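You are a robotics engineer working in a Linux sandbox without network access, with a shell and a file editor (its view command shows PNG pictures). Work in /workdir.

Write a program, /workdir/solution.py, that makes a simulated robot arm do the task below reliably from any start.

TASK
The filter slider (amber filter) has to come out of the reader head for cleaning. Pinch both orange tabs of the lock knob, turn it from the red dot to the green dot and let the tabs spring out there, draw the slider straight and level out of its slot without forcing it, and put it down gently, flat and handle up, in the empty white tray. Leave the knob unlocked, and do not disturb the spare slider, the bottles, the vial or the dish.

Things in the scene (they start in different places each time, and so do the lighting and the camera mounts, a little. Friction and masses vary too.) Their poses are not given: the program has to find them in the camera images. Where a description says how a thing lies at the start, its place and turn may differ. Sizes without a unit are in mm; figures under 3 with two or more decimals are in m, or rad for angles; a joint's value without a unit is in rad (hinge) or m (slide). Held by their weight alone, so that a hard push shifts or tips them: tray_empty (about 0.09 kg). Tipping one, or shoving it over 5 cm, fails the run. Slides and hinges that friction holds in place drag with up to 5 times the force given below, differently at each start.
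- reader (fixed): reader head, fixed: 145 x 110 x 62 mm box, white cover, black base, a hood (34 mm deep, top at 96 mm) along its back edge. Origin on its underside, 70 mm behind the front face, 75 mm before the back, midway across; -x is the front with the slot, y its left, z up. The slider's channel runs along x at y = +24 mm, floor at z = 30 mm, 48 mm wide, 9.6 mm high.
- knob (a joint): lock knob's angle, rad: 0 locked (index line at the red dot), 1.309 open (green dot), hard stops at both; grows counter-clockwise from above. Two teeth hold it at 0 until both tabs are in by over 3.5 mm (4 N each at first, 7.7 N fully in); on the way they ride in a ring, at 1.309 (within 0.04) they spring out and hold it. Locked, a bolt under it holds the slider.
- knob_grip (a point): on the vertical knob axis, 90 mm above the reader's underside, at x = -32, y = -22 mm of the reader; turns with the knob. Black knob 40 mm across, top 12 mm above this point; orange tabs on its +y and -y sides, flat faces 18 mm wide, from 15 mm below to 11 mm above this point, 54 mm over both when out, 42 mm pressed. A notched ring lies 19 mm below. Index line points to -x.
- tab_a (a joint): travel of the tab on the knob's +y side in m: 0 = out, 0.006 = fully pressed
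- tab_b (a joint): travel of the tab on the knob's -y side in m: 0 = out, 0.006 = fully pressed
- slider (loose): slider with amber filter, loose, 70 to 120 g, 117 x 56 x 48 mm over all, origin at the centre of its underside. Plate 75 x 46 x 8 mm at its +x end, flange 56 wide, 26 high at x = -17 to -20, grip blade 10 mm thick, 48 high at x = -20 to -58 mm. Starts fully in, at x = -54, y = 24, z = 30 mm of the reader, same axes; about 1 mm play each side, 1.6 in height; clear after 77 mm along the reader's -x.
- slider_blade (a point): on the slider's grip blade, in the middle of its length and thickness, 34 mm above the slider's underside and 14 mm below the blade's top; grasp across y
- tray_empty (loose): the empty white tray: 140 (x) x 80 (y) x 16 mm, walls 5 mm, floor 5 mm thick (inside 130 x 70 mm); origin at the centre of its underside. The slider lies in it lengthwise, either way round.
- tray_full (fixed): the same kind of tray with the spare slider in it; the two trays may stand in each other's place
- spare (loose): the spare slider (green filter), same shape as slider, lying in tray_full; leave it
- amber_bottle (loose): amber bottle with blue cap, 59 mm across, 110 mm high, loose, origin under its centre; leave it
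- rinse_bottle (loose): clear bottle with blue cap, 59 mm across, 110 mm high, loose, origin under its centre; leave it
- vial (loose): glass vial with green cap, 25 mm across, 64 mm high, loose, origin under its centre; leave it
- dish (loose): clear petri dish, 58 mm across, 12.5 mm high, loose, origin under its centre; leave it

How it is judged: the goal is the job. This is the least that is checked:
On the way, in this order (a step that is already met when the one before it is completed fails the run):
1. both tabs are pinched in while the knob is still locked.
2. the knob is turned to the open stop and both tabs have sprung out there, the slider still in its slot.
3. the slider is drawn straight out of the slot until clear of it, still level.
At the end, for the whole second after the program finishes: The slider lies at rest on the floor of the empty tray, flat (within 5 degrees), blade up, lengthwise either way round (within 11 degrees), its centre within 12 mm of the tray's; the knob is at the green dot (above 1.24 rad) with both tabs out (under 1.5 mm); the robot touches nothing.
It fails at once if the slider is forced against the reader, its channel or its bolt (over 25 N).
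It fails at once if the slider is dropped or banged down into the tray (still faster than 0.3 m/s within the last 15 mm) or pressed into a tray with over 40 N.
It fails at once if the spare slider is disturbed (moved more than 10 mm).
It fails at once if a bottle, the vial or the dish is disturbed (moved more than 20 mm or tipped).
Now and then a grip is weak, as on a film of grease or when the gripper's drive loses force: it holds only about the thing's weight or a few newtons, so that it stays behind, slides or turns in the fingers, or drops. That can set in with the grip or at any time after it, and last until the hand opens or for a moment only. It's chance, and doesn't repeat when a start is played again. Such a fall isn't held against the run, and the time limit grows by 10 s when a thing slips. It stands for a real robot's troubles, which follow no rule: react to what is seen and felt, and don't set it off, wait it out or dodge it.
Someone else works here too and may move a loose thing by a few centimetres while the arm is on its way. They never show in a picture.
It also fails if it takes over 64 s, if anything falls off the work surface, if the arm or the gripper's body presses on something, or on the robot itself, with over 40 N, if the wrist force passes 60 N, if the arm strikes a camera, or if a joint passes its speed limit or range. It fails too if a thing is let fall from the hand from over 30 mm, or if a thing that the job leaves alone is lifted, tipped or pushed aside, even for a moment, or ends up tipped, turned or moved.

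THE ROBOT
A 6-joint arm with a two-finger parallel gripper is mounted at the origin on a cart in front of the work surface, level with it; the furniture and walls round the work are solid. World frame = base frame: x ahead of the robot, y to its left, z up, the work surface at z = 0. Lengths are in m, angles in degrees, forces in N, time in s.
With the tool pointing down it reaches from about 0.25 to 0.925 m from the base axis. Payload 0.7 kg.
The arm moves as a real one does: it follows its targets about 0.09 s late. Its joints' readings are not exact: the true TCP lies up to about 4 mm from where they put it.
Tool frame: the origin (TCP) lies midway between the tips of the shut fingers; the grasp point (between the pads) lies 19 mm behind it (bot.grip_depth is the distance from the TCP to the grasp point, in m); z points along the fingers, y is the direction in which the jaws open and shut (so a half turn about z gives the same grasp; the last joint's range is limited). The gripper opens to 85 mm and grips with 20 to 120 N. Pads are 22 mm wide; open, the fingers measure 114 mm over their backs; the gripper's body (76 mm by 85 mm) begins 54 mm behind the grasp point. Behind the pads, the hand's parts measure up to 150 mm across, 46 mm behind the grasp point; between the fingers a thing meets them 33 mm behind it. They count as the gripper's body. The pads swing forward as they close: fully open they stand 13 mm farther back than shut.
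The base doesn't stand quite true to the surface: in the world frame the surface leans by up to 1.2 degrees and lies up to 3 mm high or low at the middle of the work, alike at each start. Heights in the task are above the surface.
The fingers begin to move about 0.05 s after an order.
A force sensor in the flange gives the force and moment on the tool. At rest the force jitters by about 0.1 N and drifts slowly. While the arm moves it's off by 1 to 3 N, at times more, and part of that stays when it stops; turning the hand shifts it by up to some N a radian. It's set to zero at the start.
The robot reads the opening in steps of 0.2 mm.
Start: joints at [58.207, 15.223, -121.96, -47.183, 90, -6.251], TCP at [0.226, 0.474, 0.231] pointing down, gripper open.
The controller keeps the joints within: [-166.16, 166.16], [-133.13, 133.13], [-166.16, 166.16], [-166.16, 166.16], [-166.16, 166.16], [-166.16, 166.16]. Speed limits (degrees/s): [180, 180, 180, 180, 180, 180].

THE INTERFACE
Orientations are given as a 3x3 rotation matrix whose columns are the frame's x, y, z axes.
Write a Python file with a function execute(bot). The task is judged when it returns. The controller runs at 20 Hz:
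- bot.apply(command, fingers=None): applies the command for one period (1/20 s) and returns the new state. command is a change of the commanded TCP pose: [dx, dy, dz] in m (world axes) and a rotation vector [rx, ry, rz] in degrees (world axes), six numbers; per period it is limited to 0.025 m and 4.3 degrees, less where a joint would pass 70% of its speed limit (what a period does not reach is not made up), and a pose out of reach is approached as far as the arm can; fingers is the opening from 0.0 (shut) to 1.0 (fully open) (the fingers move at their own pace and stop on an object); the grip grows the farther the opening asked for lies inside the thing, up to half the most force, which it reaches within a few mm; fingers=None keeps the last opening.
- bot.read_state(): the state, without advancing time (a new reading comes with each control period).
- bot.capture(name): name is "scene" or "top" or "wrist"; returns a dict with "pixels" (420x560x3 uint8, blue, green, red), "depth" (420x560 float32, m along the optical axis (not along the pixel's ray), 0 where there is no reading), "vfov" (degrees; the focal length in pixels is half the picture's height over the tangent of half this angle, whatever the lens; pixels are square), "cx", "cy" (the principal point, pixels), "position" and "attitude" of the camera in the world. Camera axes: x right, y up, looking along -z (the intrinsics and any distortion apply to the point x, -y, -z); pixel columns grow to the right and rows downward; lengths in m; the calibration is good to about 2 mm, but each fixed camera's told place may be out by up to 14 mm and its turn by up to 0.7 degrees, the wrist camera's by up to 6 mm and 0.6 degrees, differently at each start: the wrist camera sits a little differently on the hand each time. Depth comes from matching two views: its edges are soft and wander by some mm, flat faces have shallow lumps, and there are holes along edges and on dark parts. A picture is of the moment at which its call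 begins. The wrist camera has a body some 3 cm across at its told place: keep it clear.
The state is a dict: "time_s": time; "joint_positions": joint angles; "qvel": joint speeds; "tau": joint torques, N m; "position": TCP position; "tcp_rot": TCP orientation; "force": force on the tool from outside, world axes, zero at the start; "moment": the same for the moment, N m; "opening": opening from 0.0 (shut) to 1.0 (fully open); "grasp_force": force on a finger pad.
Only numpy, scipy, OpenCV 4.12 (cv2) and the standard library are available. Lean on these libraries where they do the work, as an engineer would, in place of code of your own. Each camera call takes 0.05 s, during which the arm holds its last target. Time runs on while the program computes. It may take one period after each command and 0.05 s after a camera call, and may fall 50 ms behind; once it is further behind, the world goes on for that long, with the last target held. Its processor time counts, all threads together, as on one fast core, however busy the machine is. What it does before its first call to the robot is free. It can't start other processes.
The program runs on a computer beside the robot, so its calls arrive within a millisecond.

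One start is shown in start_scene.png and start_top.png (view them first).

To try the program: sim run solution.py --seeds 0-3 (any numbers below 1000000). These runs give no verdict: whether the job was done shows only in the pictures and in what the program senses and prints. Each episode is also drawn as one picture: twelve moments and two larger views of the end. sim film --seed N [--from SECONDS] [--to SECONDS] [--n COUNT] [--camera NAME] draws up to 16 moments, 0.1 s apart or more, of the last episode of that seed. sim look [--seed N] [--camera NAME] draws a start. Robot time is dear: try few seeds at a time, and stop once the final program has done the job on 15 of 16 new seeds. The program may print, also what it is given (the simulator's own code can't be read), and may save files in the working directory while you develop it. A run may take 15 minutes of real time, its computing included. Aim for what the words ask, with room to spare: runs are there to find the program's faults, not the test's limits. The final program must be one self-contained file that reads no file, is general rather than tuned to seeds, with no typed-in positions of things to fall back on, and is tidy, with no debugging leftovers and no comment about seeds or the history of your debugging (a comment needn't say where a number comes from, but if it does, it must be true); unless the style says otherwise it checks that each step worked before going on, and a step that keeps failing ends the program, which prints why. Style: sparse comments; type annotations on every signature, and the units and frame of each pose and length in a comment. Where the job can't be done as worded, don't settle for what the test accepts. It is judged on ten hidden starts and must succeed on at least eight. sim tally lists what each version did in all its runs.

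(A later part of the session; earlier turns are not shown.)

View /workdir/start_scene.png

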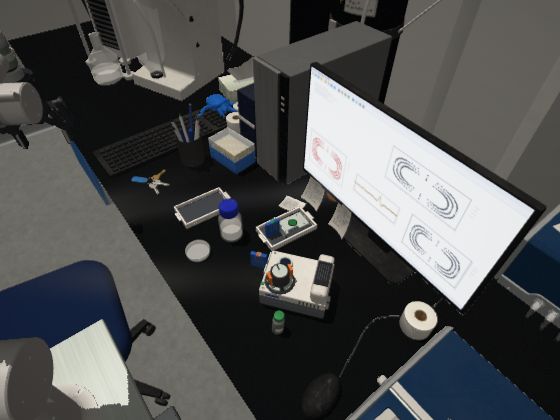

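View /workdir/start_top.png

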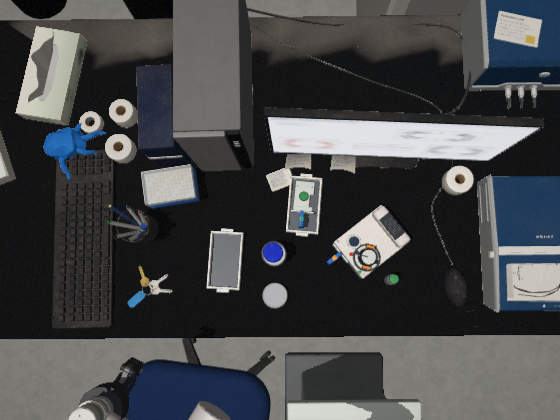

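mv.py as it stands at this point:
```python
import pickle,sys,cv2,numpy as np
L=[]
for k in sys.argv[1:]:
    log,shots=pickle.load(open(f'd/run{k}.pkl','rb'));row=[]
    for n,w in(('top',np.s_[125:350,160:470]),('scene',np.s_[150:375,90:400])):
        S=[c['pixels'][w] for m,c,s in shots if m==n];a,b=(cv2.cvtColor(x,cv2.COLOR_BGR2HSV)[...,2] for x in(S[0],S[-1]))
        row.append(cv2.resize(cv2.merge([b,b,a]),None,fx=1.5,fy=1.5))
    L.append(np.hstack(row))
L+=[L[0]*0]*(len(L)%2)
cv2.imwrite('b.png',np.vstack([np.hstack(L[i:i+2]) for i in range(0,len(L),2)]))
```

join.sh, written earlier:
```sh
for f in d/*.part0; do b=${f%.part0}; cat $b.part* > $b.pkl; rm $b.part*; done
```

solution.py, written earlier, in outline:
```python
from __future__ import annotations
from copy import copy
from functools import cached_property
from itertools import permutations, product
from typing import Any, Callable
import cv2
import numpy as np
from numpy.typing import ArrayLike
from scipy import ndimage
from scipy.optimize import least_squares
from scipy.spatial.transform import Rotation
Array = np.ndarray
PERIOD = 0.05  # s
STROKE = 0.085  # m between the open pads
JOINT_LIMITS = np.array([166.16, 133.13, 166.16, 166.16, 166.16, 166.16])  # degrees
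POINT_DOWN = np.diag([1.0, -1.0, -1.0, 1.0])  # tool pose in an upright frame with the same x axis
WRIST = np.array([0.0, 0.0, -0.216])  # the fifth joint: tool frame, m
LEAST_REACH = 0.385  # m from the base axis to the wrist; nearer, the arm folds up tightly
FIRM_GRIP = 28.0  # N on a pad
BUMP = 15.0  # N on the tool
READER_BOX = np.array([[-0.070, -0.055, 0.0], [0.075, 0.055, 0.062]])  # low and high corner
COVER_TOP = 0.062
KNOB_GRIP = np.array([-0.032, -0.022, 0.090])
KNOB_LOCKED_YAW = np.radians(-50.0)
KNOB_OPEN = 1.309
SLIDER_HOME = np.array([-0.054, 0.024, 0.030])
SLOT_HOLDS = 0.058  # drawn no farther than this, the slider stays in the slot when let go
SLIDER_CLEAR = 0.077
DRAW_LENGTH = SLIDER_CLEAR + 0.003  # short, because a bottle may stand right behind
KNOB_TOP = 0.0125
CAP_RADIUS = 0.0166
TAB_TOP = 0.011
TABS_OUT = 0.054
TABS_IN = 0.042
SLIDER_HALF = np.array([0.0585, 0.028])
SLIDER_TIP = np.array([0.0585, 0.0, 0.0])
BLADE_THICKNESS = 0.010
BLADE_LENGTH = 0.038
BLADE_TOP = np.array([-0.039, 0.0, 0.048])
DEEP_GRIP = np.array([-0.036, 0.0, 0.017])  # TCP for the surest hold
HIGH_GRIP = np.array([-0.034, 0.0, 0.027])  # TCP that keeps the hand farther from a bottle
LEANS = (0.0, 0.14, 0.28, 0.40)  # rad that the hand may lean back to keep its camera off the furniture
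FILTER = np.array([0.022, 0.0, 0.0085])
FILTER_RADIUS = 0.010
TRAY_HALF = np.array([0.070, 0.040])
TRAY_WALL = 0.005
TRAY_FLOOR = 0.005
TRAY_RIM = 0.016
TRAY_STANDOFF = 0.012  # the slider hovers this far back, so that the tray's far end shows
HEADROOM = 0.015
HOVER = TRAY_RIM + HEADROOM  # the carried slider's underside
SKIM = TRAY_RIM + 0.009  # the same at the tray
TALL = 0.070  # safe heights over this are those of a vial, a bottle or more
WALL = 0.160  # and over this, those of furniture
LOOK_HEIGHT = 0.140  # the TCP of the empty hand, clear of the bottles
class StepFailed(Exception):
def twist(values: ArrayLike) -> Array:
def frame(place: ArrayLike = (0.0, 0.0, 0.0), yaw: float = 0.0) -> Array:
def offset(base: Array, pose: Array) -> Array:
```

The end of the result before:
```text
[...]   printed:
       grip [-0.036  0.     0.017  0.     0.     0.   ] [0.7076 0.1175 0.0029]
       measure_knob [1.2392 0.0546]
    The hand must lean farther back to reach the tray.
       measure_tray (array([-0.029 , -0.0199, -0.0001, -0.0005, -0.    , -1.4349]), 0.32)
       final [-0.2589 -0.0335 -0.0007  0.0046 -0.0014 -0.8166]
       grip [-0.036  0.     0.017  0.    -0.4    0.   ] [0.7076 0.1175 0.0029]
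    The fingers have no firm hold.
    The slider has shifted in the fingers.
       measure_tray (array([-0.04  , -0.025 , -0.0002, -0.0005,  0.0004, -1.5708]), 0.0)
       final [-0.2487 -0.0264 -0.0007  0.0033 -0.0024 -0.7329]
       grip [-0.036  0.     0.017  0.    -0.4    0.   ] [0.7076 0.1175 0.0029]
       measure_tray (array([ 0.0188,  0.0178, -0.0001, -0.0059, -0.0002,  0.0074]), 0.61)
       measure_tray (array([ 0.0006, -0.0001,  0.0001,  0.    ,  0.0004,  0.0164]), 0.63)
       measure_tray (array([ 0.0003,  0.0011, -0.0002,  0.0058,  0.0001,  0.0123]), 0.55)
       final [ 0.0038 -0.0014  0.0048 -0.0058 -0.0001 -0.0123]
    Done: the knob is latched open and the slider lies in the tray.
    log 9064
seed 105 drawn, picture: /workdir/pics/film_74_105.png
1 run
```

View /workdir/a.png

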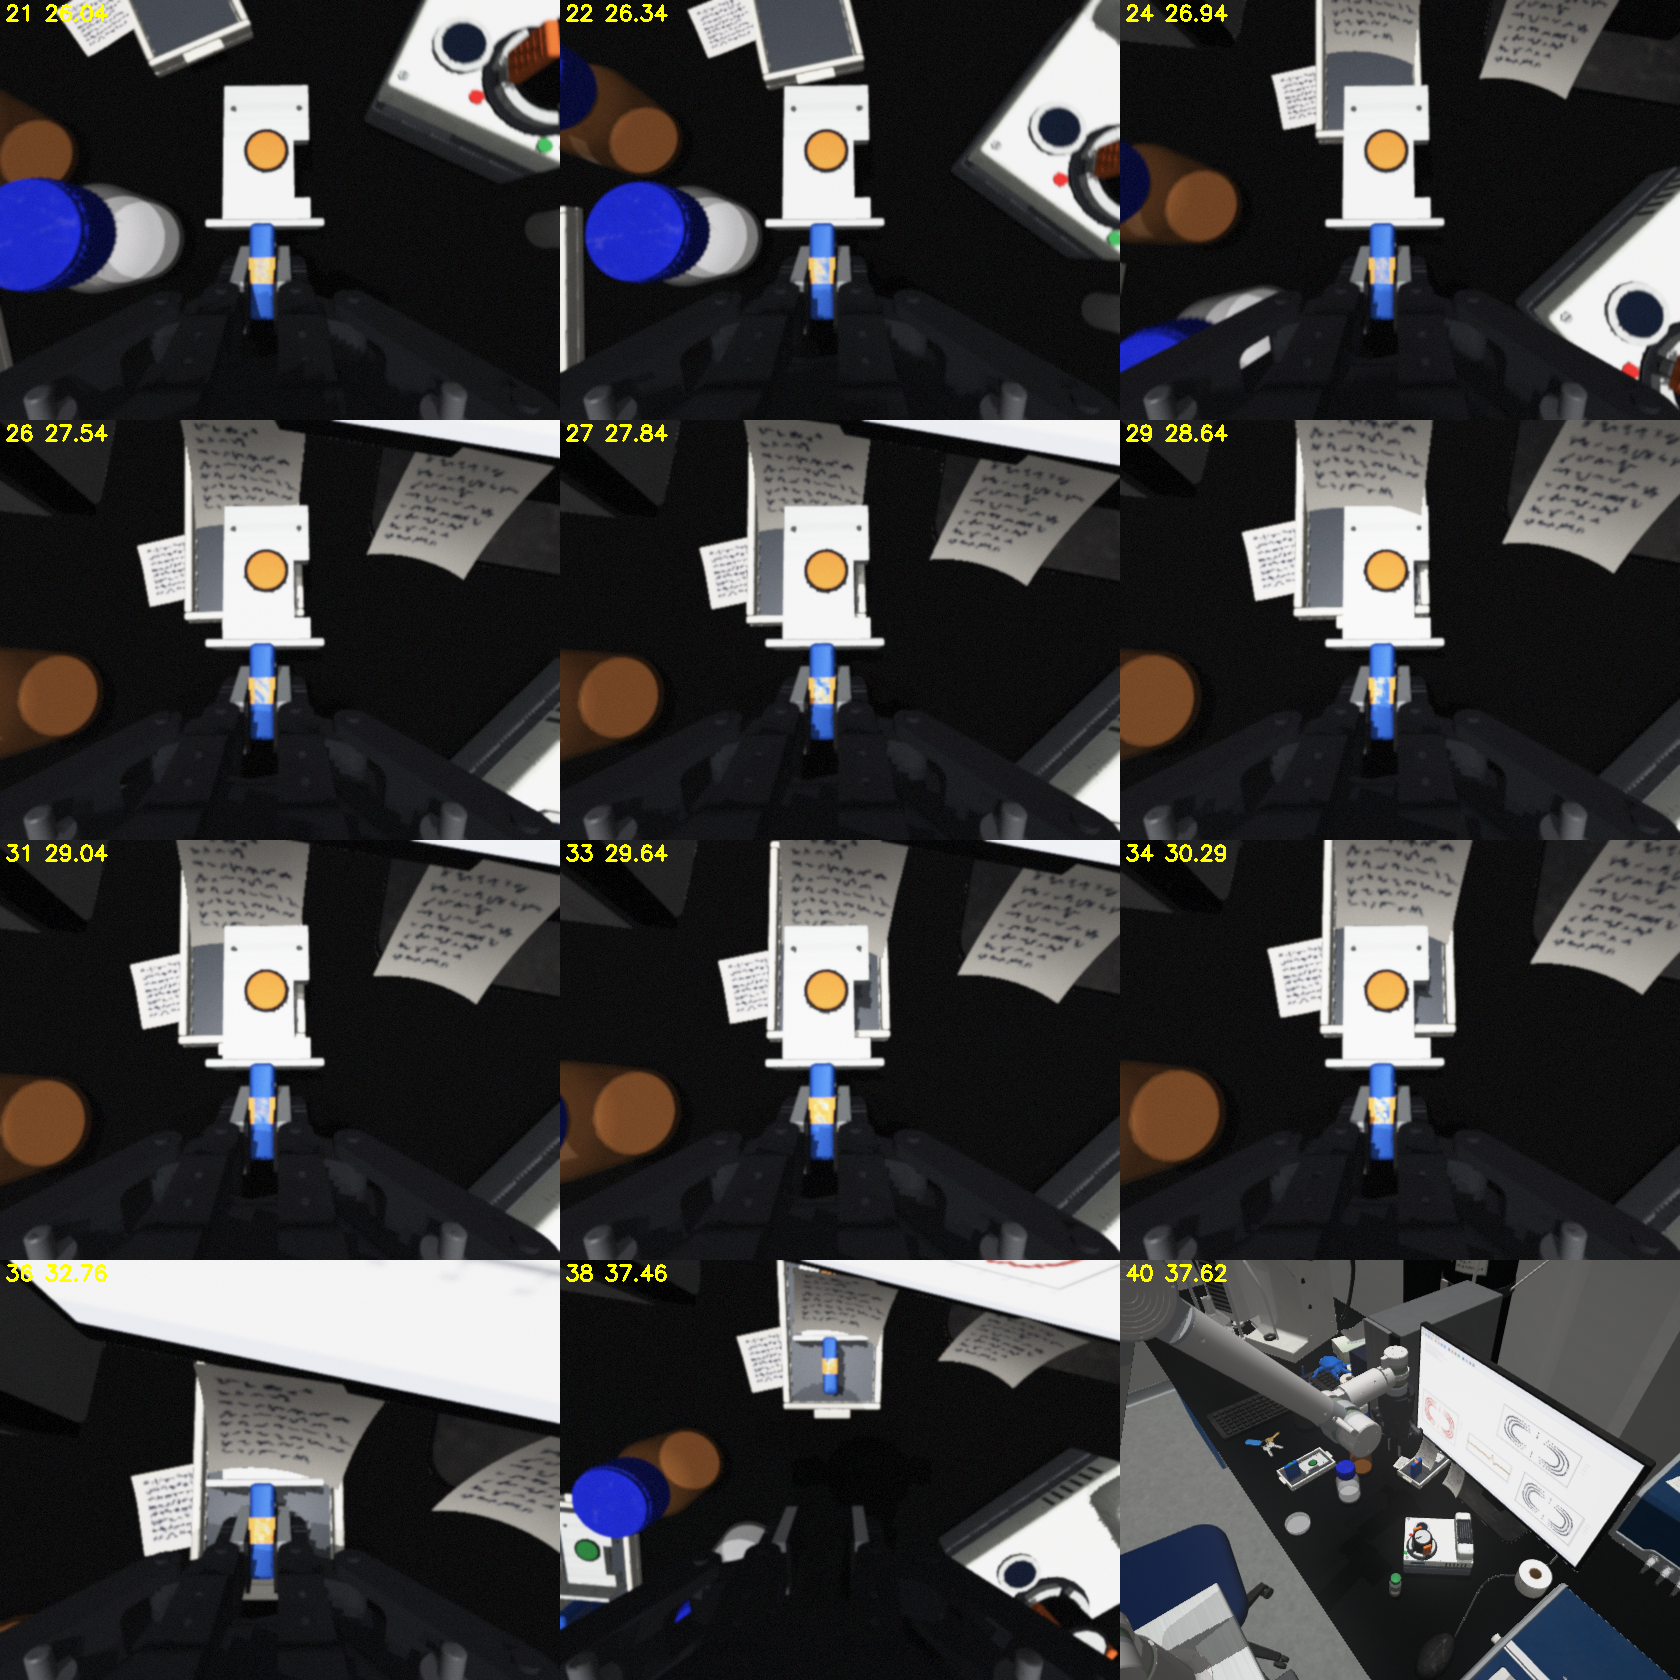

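```bash
cd /workdir; python3 mv.py 9064 4143; python3 -m pyflakes solution.py 2>&1 | head; sim run solution.py --seeds 200-207 | grep -v "printed:"
```

View /workdir/b.png

```text
seed 200: ran (34.24 s, 0.49 s of it while the program computed)
  peaks (forces smoothed over 0.04 s; joint_speed as a share of its limit): {'wrist_N': 13.23, 'joint_speed': 0.41}
    Done: the knob is latched open and the slider lies in the tray.
seed 201: ran (34.17 s, 0.52 s of it while the program computed)
  peaks (forces smoothed over 0.04 s; joint_speed as a share of its limit): {'wrist_N': 23.4, 'joint_speed': 0.42}
    Done: the knob is latched open and the slider lies in the tray.
seed 202: ran (35.17 s, 0.52 s of it while the program computed)
  peaks (forces smoothed over 0.04 s; joint_speed as a share of its limit): {'wrist_N': 22.06, 'joint_speed': 0.43}
    Done: the knob is latched open and the slider lies in the tray.
seed 203: ran (34.51 s, 0.56 s of it while the program computed)
  peaks (forces smoothed over 0.04 s; joint_speed as a share of its limit): {'wrist_N': 22.23, 'joint_speed': 0.42}; upsets: ['tray_empty was moved 23 mm at 24.7 s']
    Done: the knob is latched open and the slider lies in the tray.
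seed 204: ran (33.59 s, 0.49 s of it while the program computed)
  peaks (forces smoothed over 0.04 s; joint_speed as a share of its limit): {'wrist_N': 17.42, 'joint_speed': 0.41}
    Done: the knob is latched open and the slider lies in the tray.
seed 205: ran (36.18 s, 0.57 s of it while the program computed)
  peaks (forces smoothed over 0.04 s; joint_speed as a share of its limit): {'wrist_N': 14.7, 'joint_speed': 0.42}; upsets: ['tray_empty was moved 21 mm at 25.8 s']
    Done: the knob is latched open and the slider lies in the tray.
seed 206: ran (47.42 s, 0.62 s of it while the program computed)
  peaks (forces smoothed over 0.04 s; joint_speed as a share of its limit): {'wrist_N': 21.8, 'joint_speed': 0.42}; upsets: ['tray_empty was moved 22 mm at 37.4 s']
    The hand must lean farther back to reach the tray.
    The slider has shifted in the fingers.
    Done: the knob is latched open and the slider lies in the tray.
seed 207: ran (34.01 s, 0.56 s of it while the program computed)
  peaks (forces smoothed over 0.04 s; joint_speed as a share of its limit): {'wrist_N': 22.88, 'joint_speed': 0.42}; upsets: ['tray_empty was moved 16 mm at 1.2 s']
    Done: the knob is latched open and the slider lies in the tray.
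seed 200 drawn, picture: /workdir/pics/film_82_200.png
seed 201 drawn, picture: /workdir/pics/film_82_201.png
seed 202 drawn, picture: /workdir/pics/film_82_202.png
seed 203 drawn, picture: /workdir/pics/film_82_203.png
seed 204 drawn, picture: /workdir/pics/film_82_204.png
seed 205 drawn, picture: /workdir/pics/film_82_205.png
seed 206 drawn, picture: /workdir/pics/film_82_206.png
seed 207 drawn, picture: /workdir/pics/film_82_207.png
8 run
```

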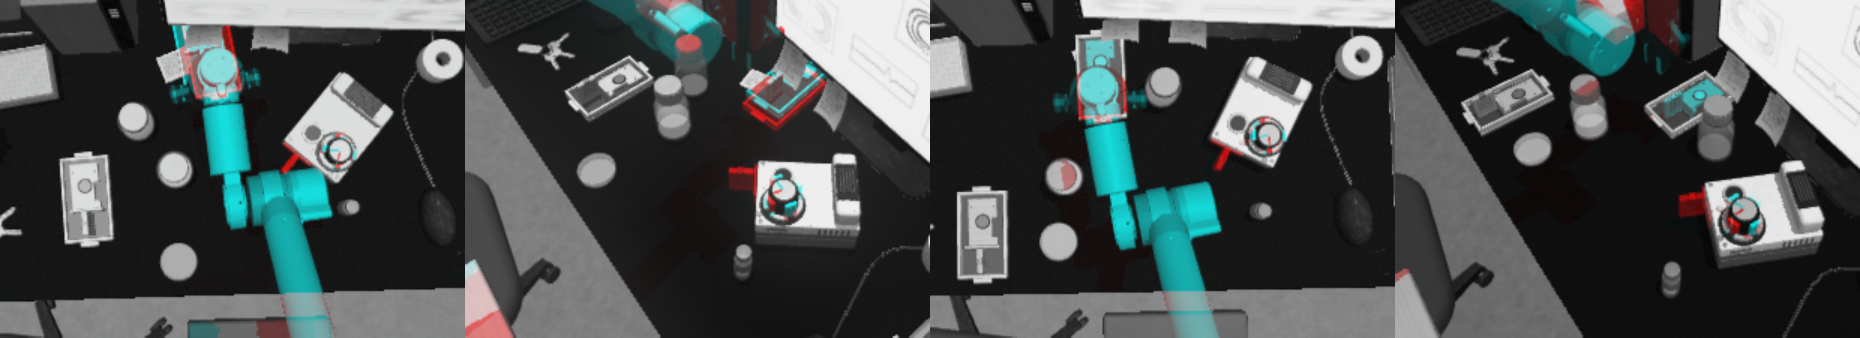

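```bash
cd /workdir; sim run solution.py --seeds 208-215 | grep -v "printed:\|drawn"; python3 - <<'E'
import cv2,glob,numpy as np
A=[];B=[]
for s in range(200,216):
    im=cv2.imread(sorted(glob.glob(f'pics/film_*_{s}.png'))[-1])
    a,b=(cv2.resize(x[70:210,50:230].max(2),None,fx=2.6,fy=2.6,interpolation=cv2.INTER_CUBIC) for x in(im[:225,:300],im[450:675,900:]))
    B.append(cv2.putText(cv2.merge([b,b,a]),str(s),(5,350),0,.7,(0,255,255),2))
    A.append(cv2.putText(np.hstack([im[675:975,190:400],im[780:1080,830:1090]]),str(s),(5,290),0,.7,(0,255,255),2))
for n,L in(('a',A),('b',B)):cv2.imwrite(n+'.png',np.vstack([np.hstack(L[i:i+4]) for i in range(0,16,4)]))
E
```

View /workdir/a.png

View /workdir/b.png

```text
seed 208: ran (32.99 s, 0.44 s of it while the program computed)
  peaks (forces smoothed over 0.04 s; joint_speed as a share of its limit): {'wrist_N': 27.24, 'joint_speed': 0.42}
    Done: the knob is latched open and the slider lies in the tray.
seed 209: ran (32.4 s, 0.5 s of it while the program computed)
  peaks (forces smoothed over 0.04 s; joint_speed as a share of its limit): {'wrist_N': 13.59, 'joint_speed': 0.41}
    Done: the knob is latched open and the slider lies in the tray.
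seed 210: ran (35.43 s, 0.57 s of it while the program computed)
  peaks (forces smoothed over 0.04 s; joint_speed as a share of its limit): {'wrist_N': 13.54, 'joint_speed': 0.43}; upsets: ['tray_empty was moved 23 mm at 25.2 s']
    Done: the knob is latched open and the slider lies in the tray.
seed 211: ran (35.81 s, 0.61 s of it while the program computed)
  peaks (forces smoothed over 0.04 s; joint_speed as a share of its limit): {'wrist_N': 19.69, 'joint_speed': 0.47}; upsets: ['tray_empty was moved 22 mm at 25.0 s']
    Done: the knob is latched open and the slider lies in the tray.
seed 212: ran (33.93 s, 0.58 s of it while the program computed)
  peaks (forces smoothed over 0.04 s; joint_speed as a share of its limit): {'wrist_N': 24.92, 'joint_speed': 0.47}
    Done: the knob is latched open and the slider lies in the tray.
seed 213: ran (34.05 s, 0.55 s of it while the program computed)
  peaks (forces smoothed over 0.04 s; joint_speed as a share of its limit): {'wrist_N': 21.82, 'joint_speed': 0.42}
    Done: the knob is latched open and the slider lies in the tray.
seed 214: ran (34.99 s, 0.59 s of it while the program computed)
  peaks (forces smoothed over 0.04 s; joint_speed as a share of its limit): {'wrist_N': 22.34, 'joint_speed': 0.42}; upsets: ['tray_empty was moved 24 mm at 16.5 s']
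    Done: the knob is latched open and the slider lies in the tray.
seed 215: ran (35.77 s, 0.52 s of it while the program computed)
  peaks (forces smoothed over 0.04 s; joint_speed as a share of its limit): {'wrist_N': 26.53, 'joint_speed': 0.42}; upsets: ['tray_empty was moved 25 mm at 0.9 s']
    Done: the knob is latched open and the slider lies in the tray.
8 run
```

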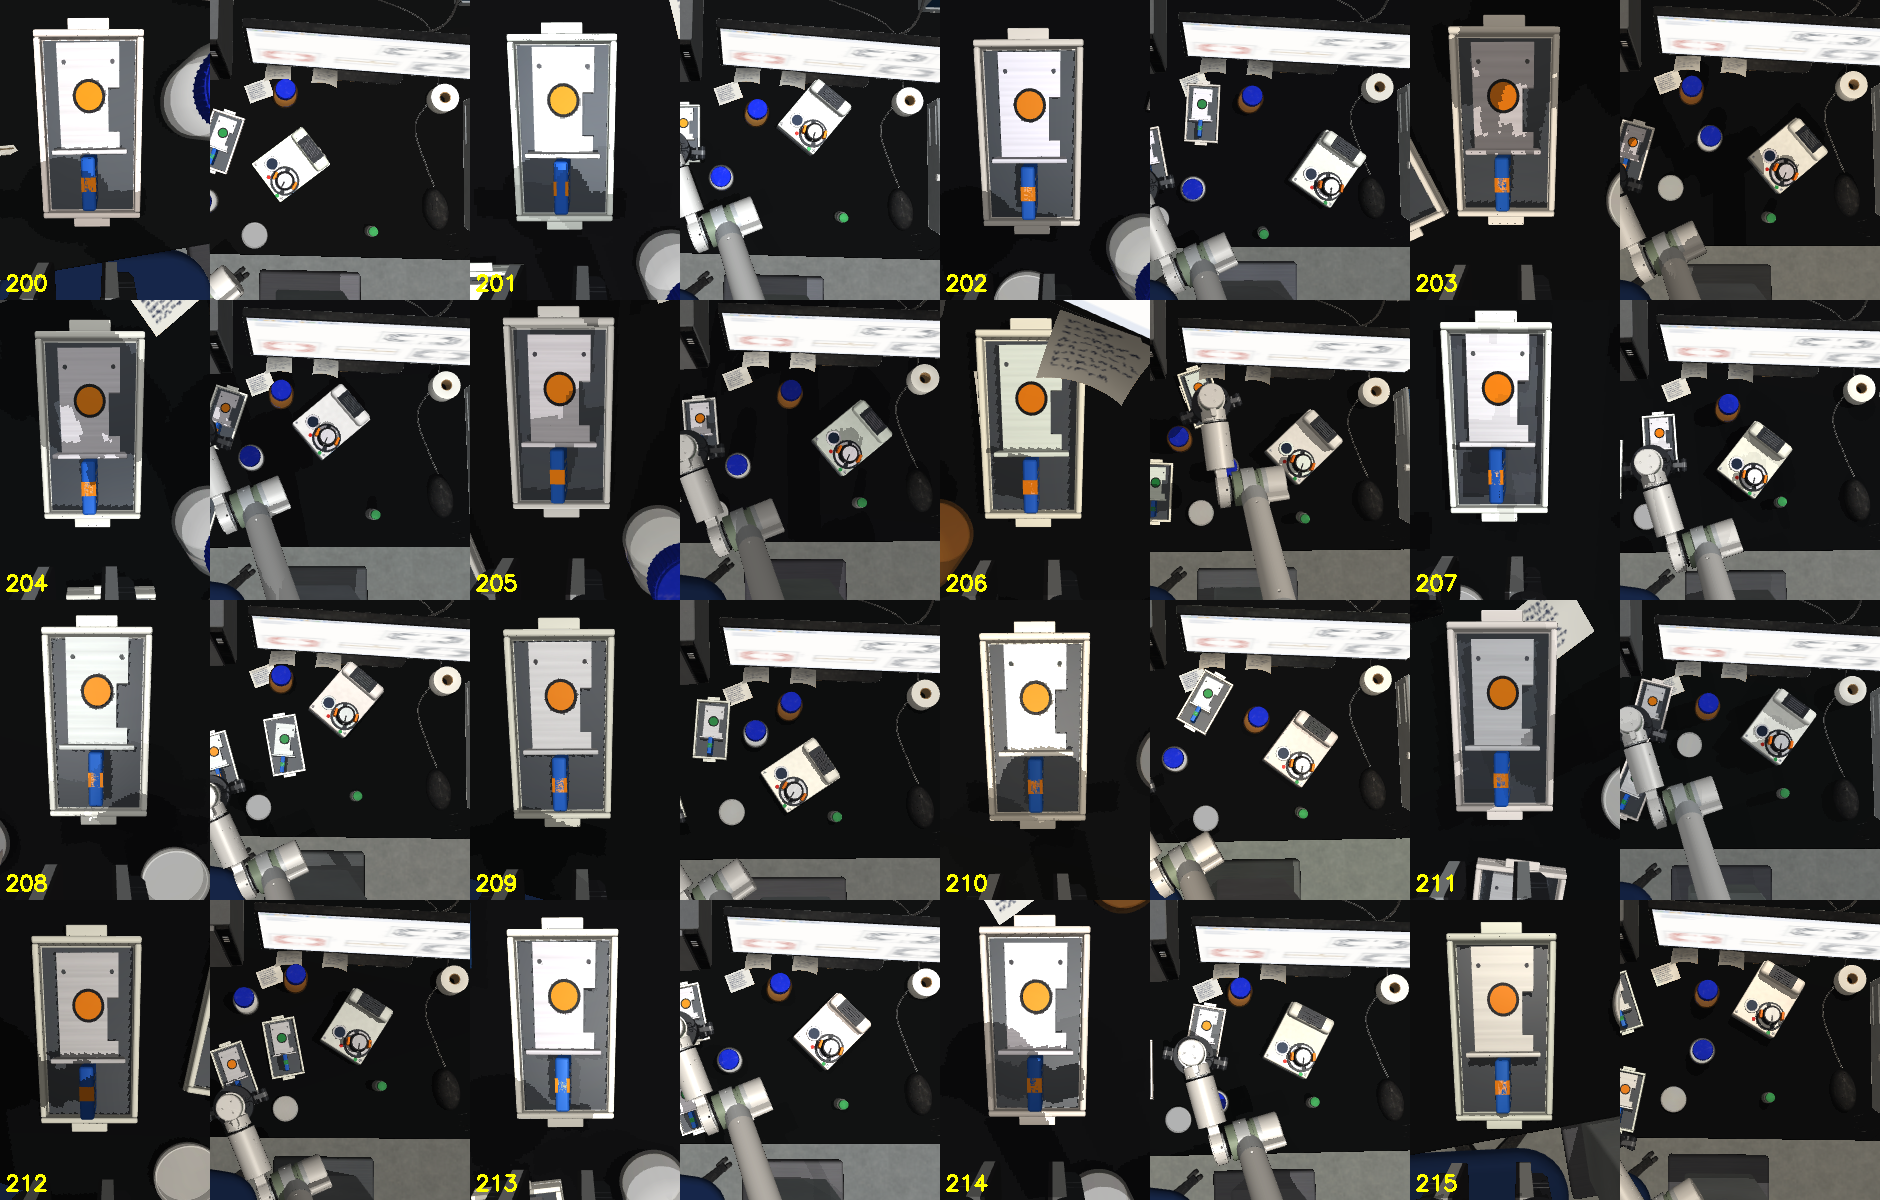

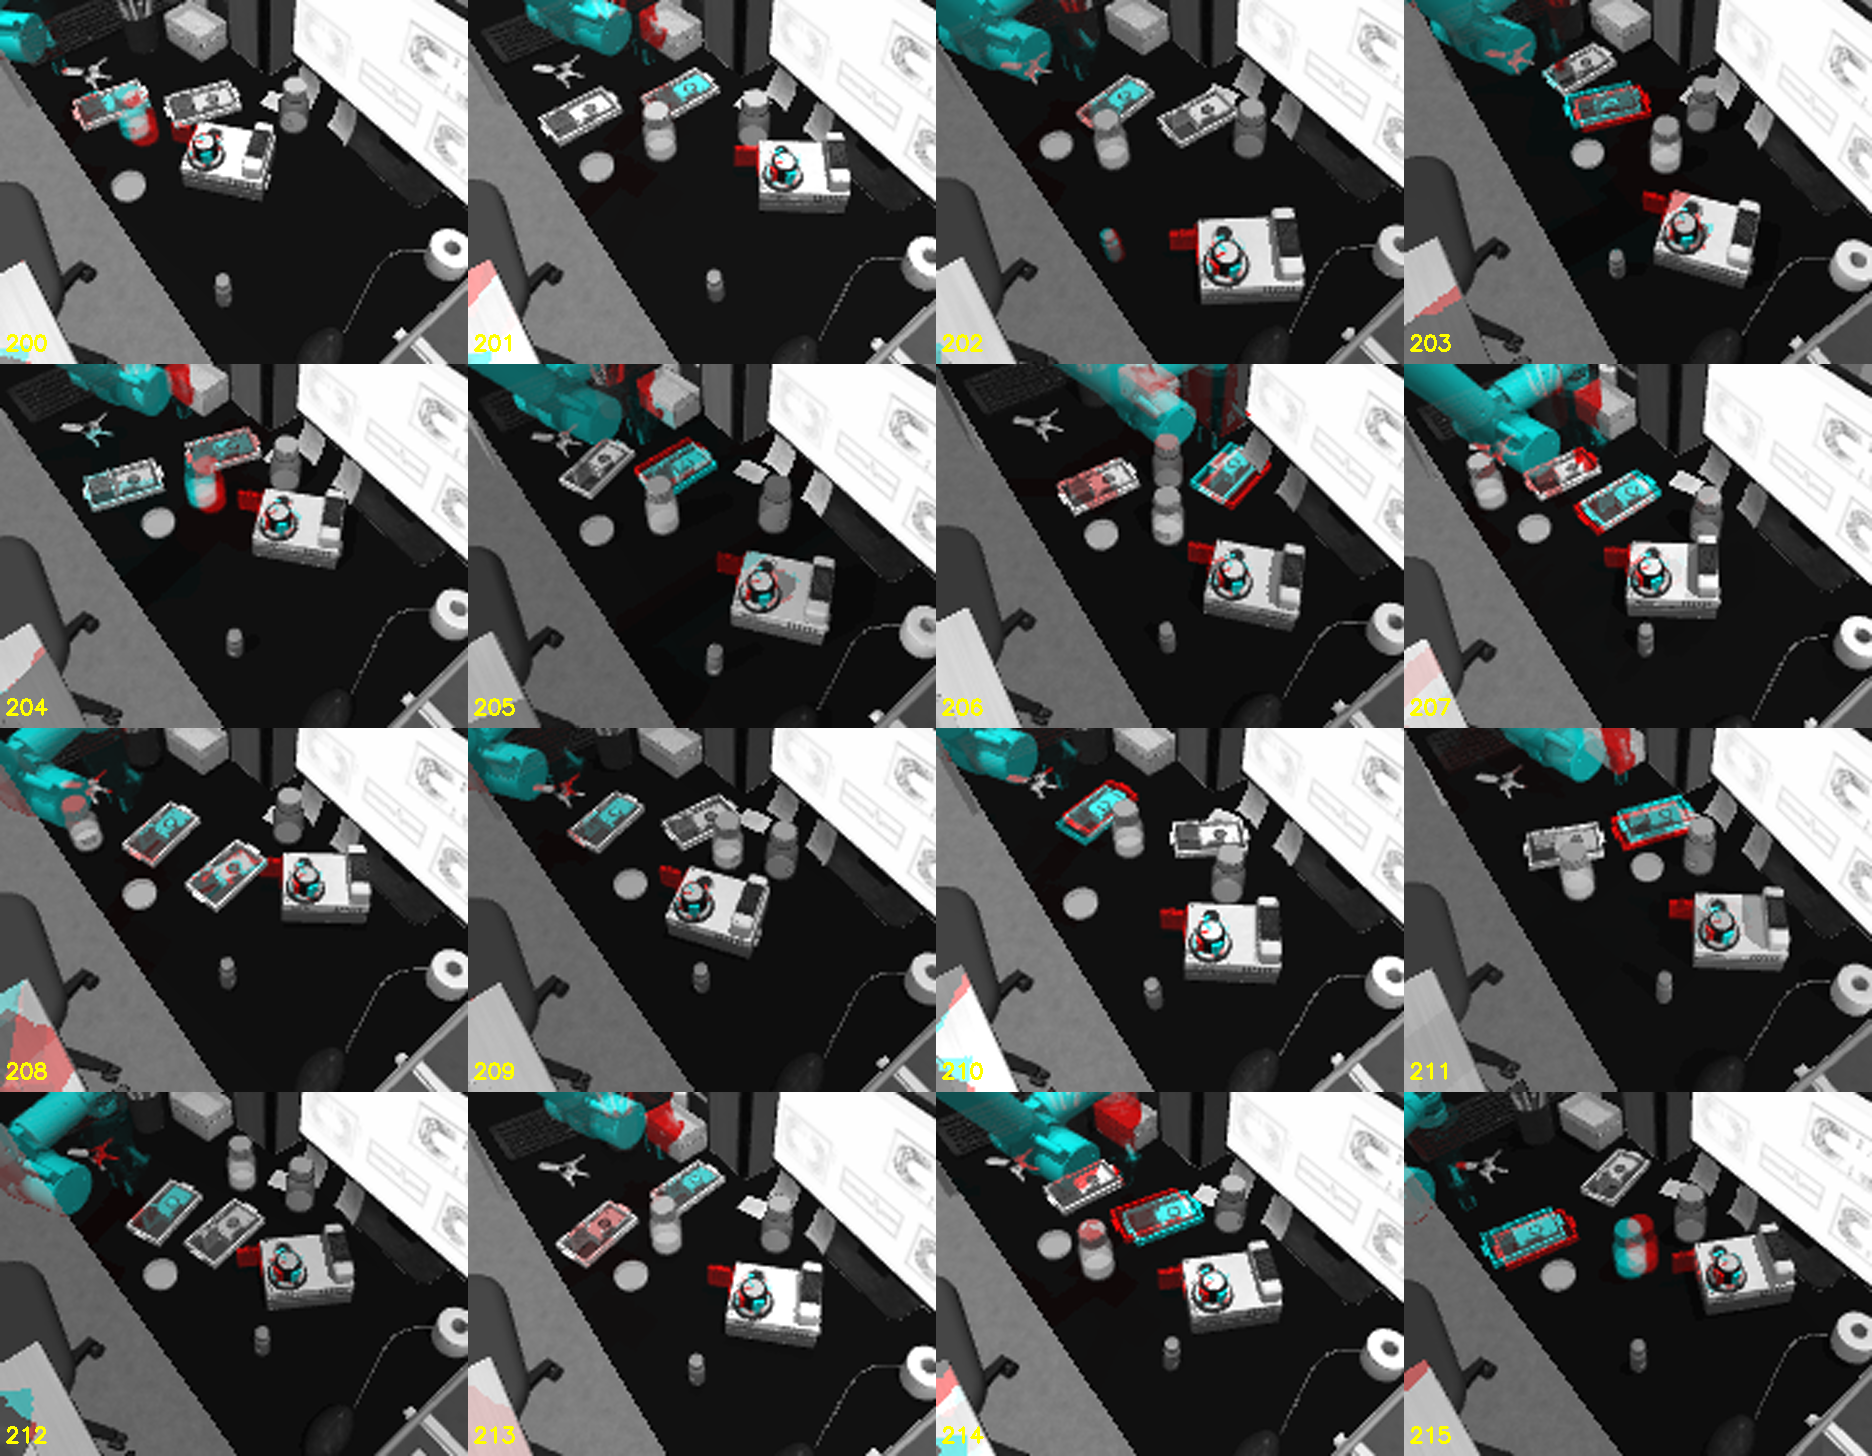

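```bash
cd /workdir; for s in 200 215 208; do sim film --seed $s --from 21 --to 26.5 --n 12 --camera wrist; done; cat solution.py dbg.py h.py > dev.py; sim run dev.py --seeds 200,202,204,208,215 | grep -v "drawn\|tray (\|printed"; sh join.sh
```

```text
picture: /workdir/pics/part_3_200.png
picture: /workdir/pics/part_4_215.png
picture: /workdir/pics/part_5_208.png
seed 200: ran (36.18 s, 0.62 s of it while the program computed)
  peaks (forces smoothed over 0.04 s; joint_speed as a share of its limit): {'wrist_N': 13.3, 'joint_speed': 0.41}
       calibrate (array([-0.0017,  0.0016, -0.    , -0.0053, -0.0005,  0.0003]), array([ 0.5103,  0.0971,  0.0016, -0.0083,  0.0085, -0.8827]))
       grip [-0.034  0.     0.027  0.     0.     0.   ] [0.4151 0.3775 0.0016]
       measure_knob [1.2654 0.0538]
    The fingers have no firm hold.
       final [0.0013 0.0002 0.0045 0.0005 0.0039 0.0074]
    Done: the knob is latched open and the slider lies in the tray.
    log 9446
seed 202: ran (35.23 s, 0.53 s of it while the program computed)
  peaks (forces smoothed over 0.04 s; joint_speed as a share of its limit): {'wrist_N': 22.5, 'joint_speed': 0.43}
       calibrate (array([0.0039, 0.0023, 0.    , 0.003 , 0.0003, 0.0002]), array([ 0.4842, -0.1326,  0.002 , -0.0065,  0.0092, -0.61  ]))
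       grip [-0.034  0.     0.027  0.     0.     0.   ] [0.51   0.2825 0.0003]
       measure_knob [1.2654 0.0538]
       final [ 0.0024  0.      0.0045 -0.0003 -0.001   0.0157]
    Done: the knob is latched open and the slider lies in the tray.
    log 8408
seed 204: ran (34.58 s, 0.53 s of it while the program computed)
  peaks (forces smoothed over 0.04 s; joint_speed as a share of its limit): {'wrist_N': 16.94, 'joint_speed': 0.43}
       calibrate (array([ 0.0004,  0.0014,  0.    , -0.0031,  0.0041,  0.0002]), array([ 0.5895,  0.0116,  0.0022, -0.0081,  0.0088, -0.8589]))
       grip [-0.034  0.     0.027  0.     0.     0.   ] [0.6076 0.2625 0.0011]
       measure_knob [1.2043 0.0542]
       final [0.0008 0.0007 0.0044 0.0054 0.0006 0.0122]
    Done: the knob is latched open and the slider lies in the tray.
    log 1779
seed 208: ran (33.47 s, 0.57 s of it while the program computed)
  peaks (forces smoothed over 0.04 s; joint_speed as a share of its limit): {'wrist_N': 21.2, 'joint_speed': 0.42}
       calibrate (array([-0.0028, -0.0032, -0.    ,  0.0023, -0.0029, -0.0004]), array([ 0.6255, -0.0193,  0.0064, -0.0071,  0.0091, -0.6904]))
       grip [-0.036  0.     0.017  0.     0.     0.   ] [0.4801 0.2825 0.0069]
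       measure_knob [1.2915 0.0536]
       final [ 0.0024 -0.0007  0.0045 -0.0023  0.0019  0.0101]
    Done: the knob is latched open and the slider lies in the tray.
    log 4866
seed 215: ran (35.99 s, 0.64 s of it while the program computed)
  peaks (forces smoothed over 0.04 s; joint_speed as a share of its limit): {'wrist_N': 23.83, 'joint_speed': 0.42}; upsets: ['tray_empty was moved 25 mm at 0.9 s']
       calibrate (array([-0.0017, -0.0003, -0.    , -0.0046,  0.0076,  0.    ]), array([ 0.6237, -0.0634,  0.0016, -0.0062,  0.0096, -0.5137]))
       grip [-0.034  0.     0.027  0.     0.     0.   ] [0.4076 0.2525 0.0029]
       measure_knob [1.2566 0.0538]
       final [ 0.0017 -0.0005  0.0044  0.0033 -0.0034  0.0113]
    Done: the knob is latched open and the slider lies in the tray.
    log 9369
5 run
```

```bash
cd /workdir; cat > t10.py <<'E'
from solution import *
import pickle
L=[]
for k in('9446','8408','1779','4866','9369'):
    log,shots=pickle.load(open(f'd/run{k}.pkl','rb'));T=[c for n,c,s in shots if n=='top'];row=[]
    r=spot_reader(View(T[0],np.eye(4)))
    for c in(T[0],T[-1]):
        v=View(c,np.eye(4));G=to_world(r,grid(.14,.09,.0005,.062)+(-.14,.024,0))
        im=np.stack([v.sample(c['pixels'][...,i],G) for i in range(3)],-1).astype('u1')[::-1,::-1].copy()
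        for t in(77,): cv2.rectangle(im,(170,int((74+t)*2)),(190,int((112.5+t)*2)),(0,255,255));cv2.rectangle(im,(134,145),(226,(74+t)*2),(0,255,255))
        row.append(im)
    L.append(np.vstack(row))
cv2.imwrite('a.png',np.hstack(L))
E
python3 t10.py
```

View /workdir/a.png

View /workdir/pics/part_5_208.png

View /workdir/pics/part_4_215.png

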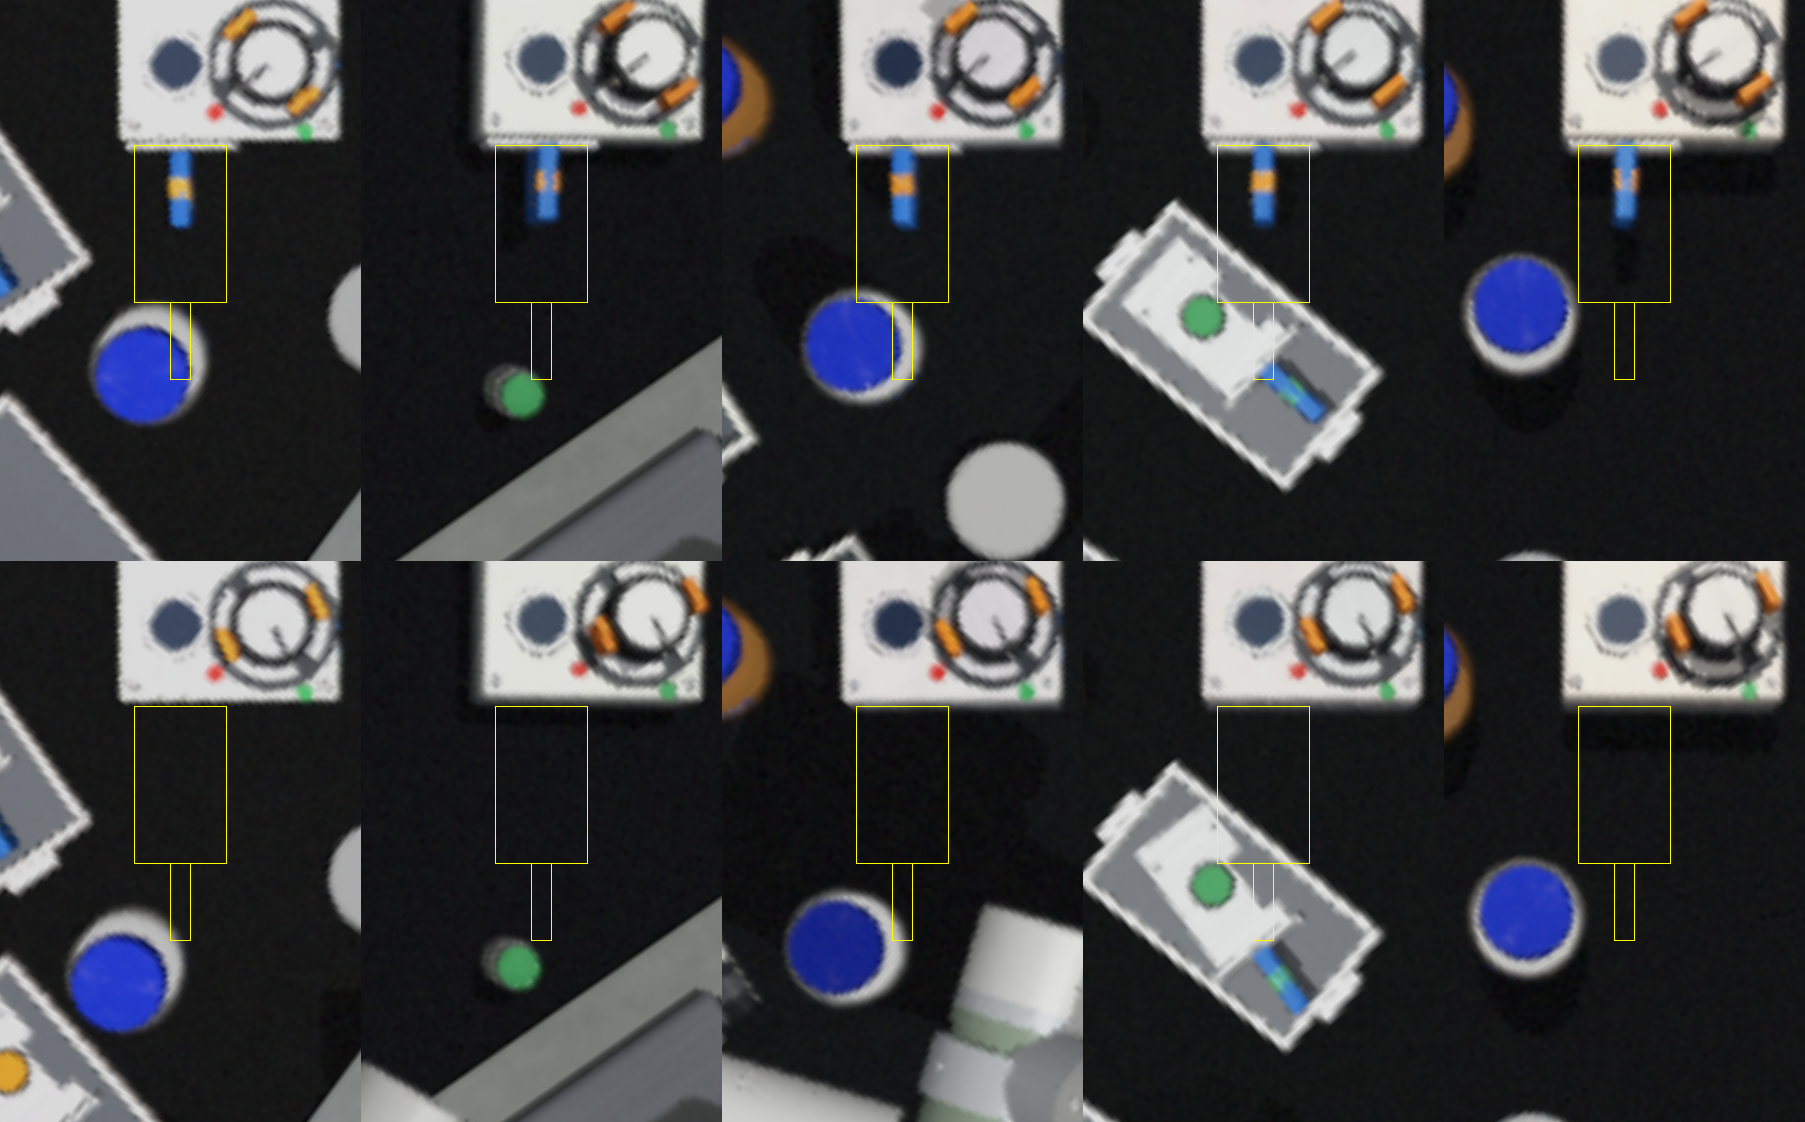

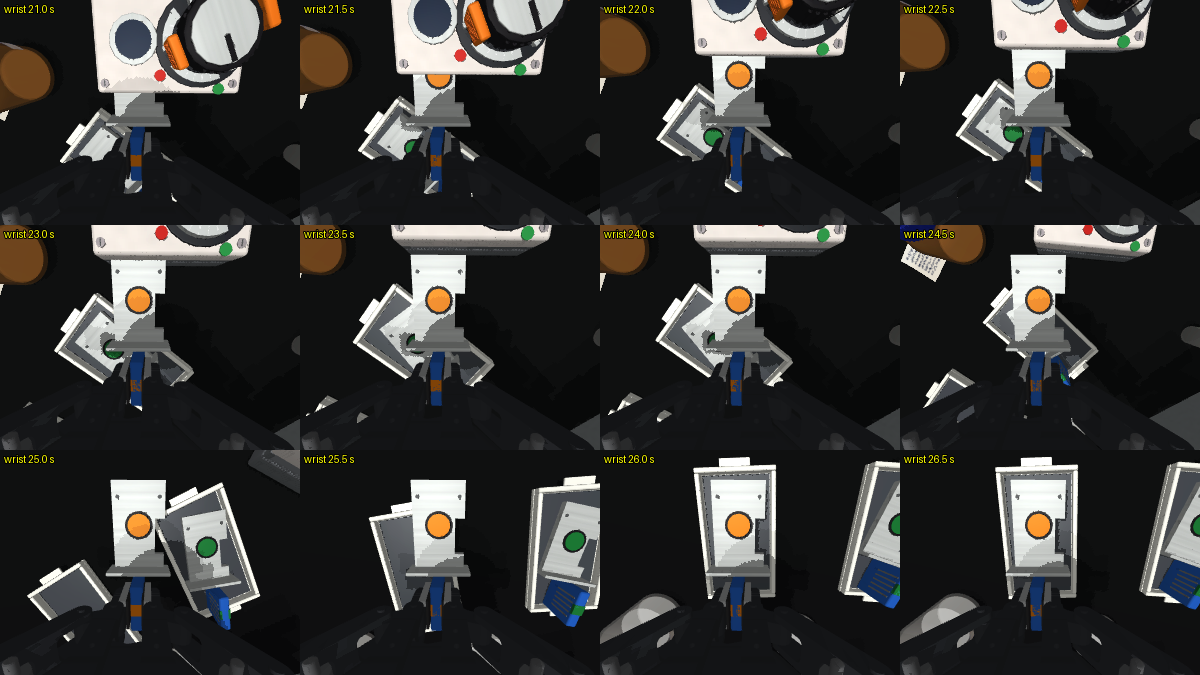

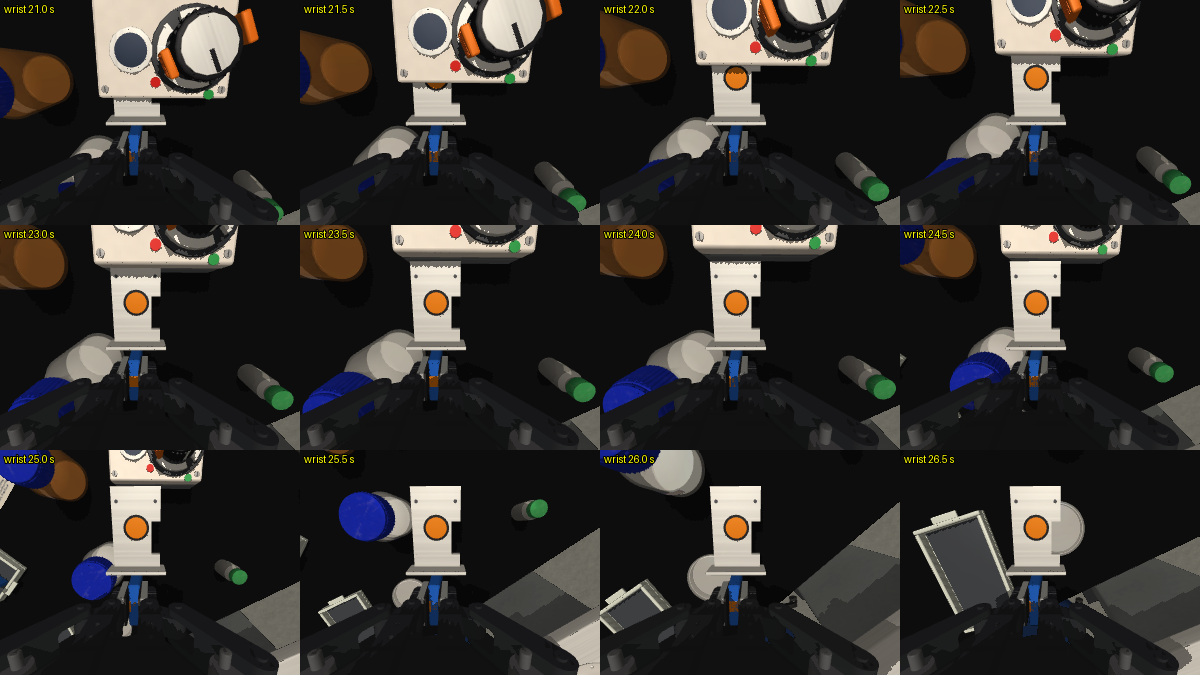

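```bash
cd /workdir; cat > t11.py <<'E'
from solution import *
import pickle
def plot(a,b):
    im=np.full((600,800,3),255,'u1');im[::50]=im[:,::50]=200
    u,v=(400+a*5000).astype(int),(599-b*5000).astype(int);m=(u>=0)&(u<800)&(v>=0)&(v<600);im[v[m],u[m]]=0;return im
log,shots=pickle.load(open('d/run9369.pkl','rb'));mount=twist([-0.0017, -0.0003, -0.    , -0.0046,  0.0076,  0.    ]);R=twist([ 0.6237, -0.0634,  0.0016, -0.0062,  0.0096, -0.5137])
H=[];B=[]
for i,(n,c,s) in enumerate(shots):
    if n!='wrist':continue
    T=frame(s['position']);T[:3,:3]=s['tcp_rot'];v=View(c,T@mount@np.linalg.inv(T))
    if s['opening']<.12 and s['position'][2]>.13:
        P=v.points_in(T@POINT_DOWN);H.append(P[(abs(P[...,0])<.045)&(v.grey<90)&~v.blue&(c['depth']-v.nearest<.012)])
    if i in(2,3,4):
        P=v.points_in(R);B.append(P[np.hypot(P[...,0]+.155,P[...,1]-.076)<.045])
H=np.vstack(H[-2:]);print([len(b) for b in B]);B=B[0]
c=B[B[:,2]>.107][:,:2];c=(c.min(0)+c.max(0))/2 if len(c) else np.array([-.155,.076]);print(c)
cv2.imwrite('a.png',np.vstack([np.hstack([plot(H[:,1],H[:,2]),plot(H[:,0],H[:,2])]),np.hstack([plot(np.hypot(*(B[:,:2]-c).T),B[:,2]),plot(H[H[:,2]<.075,1],H[H[:,2]<.075,0]+.06)])]))
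E
python3 t11.py
```

View /workdir/a.png

```text
[13175, 4777, 5373]
[-0.15694243  0.07337138]
```

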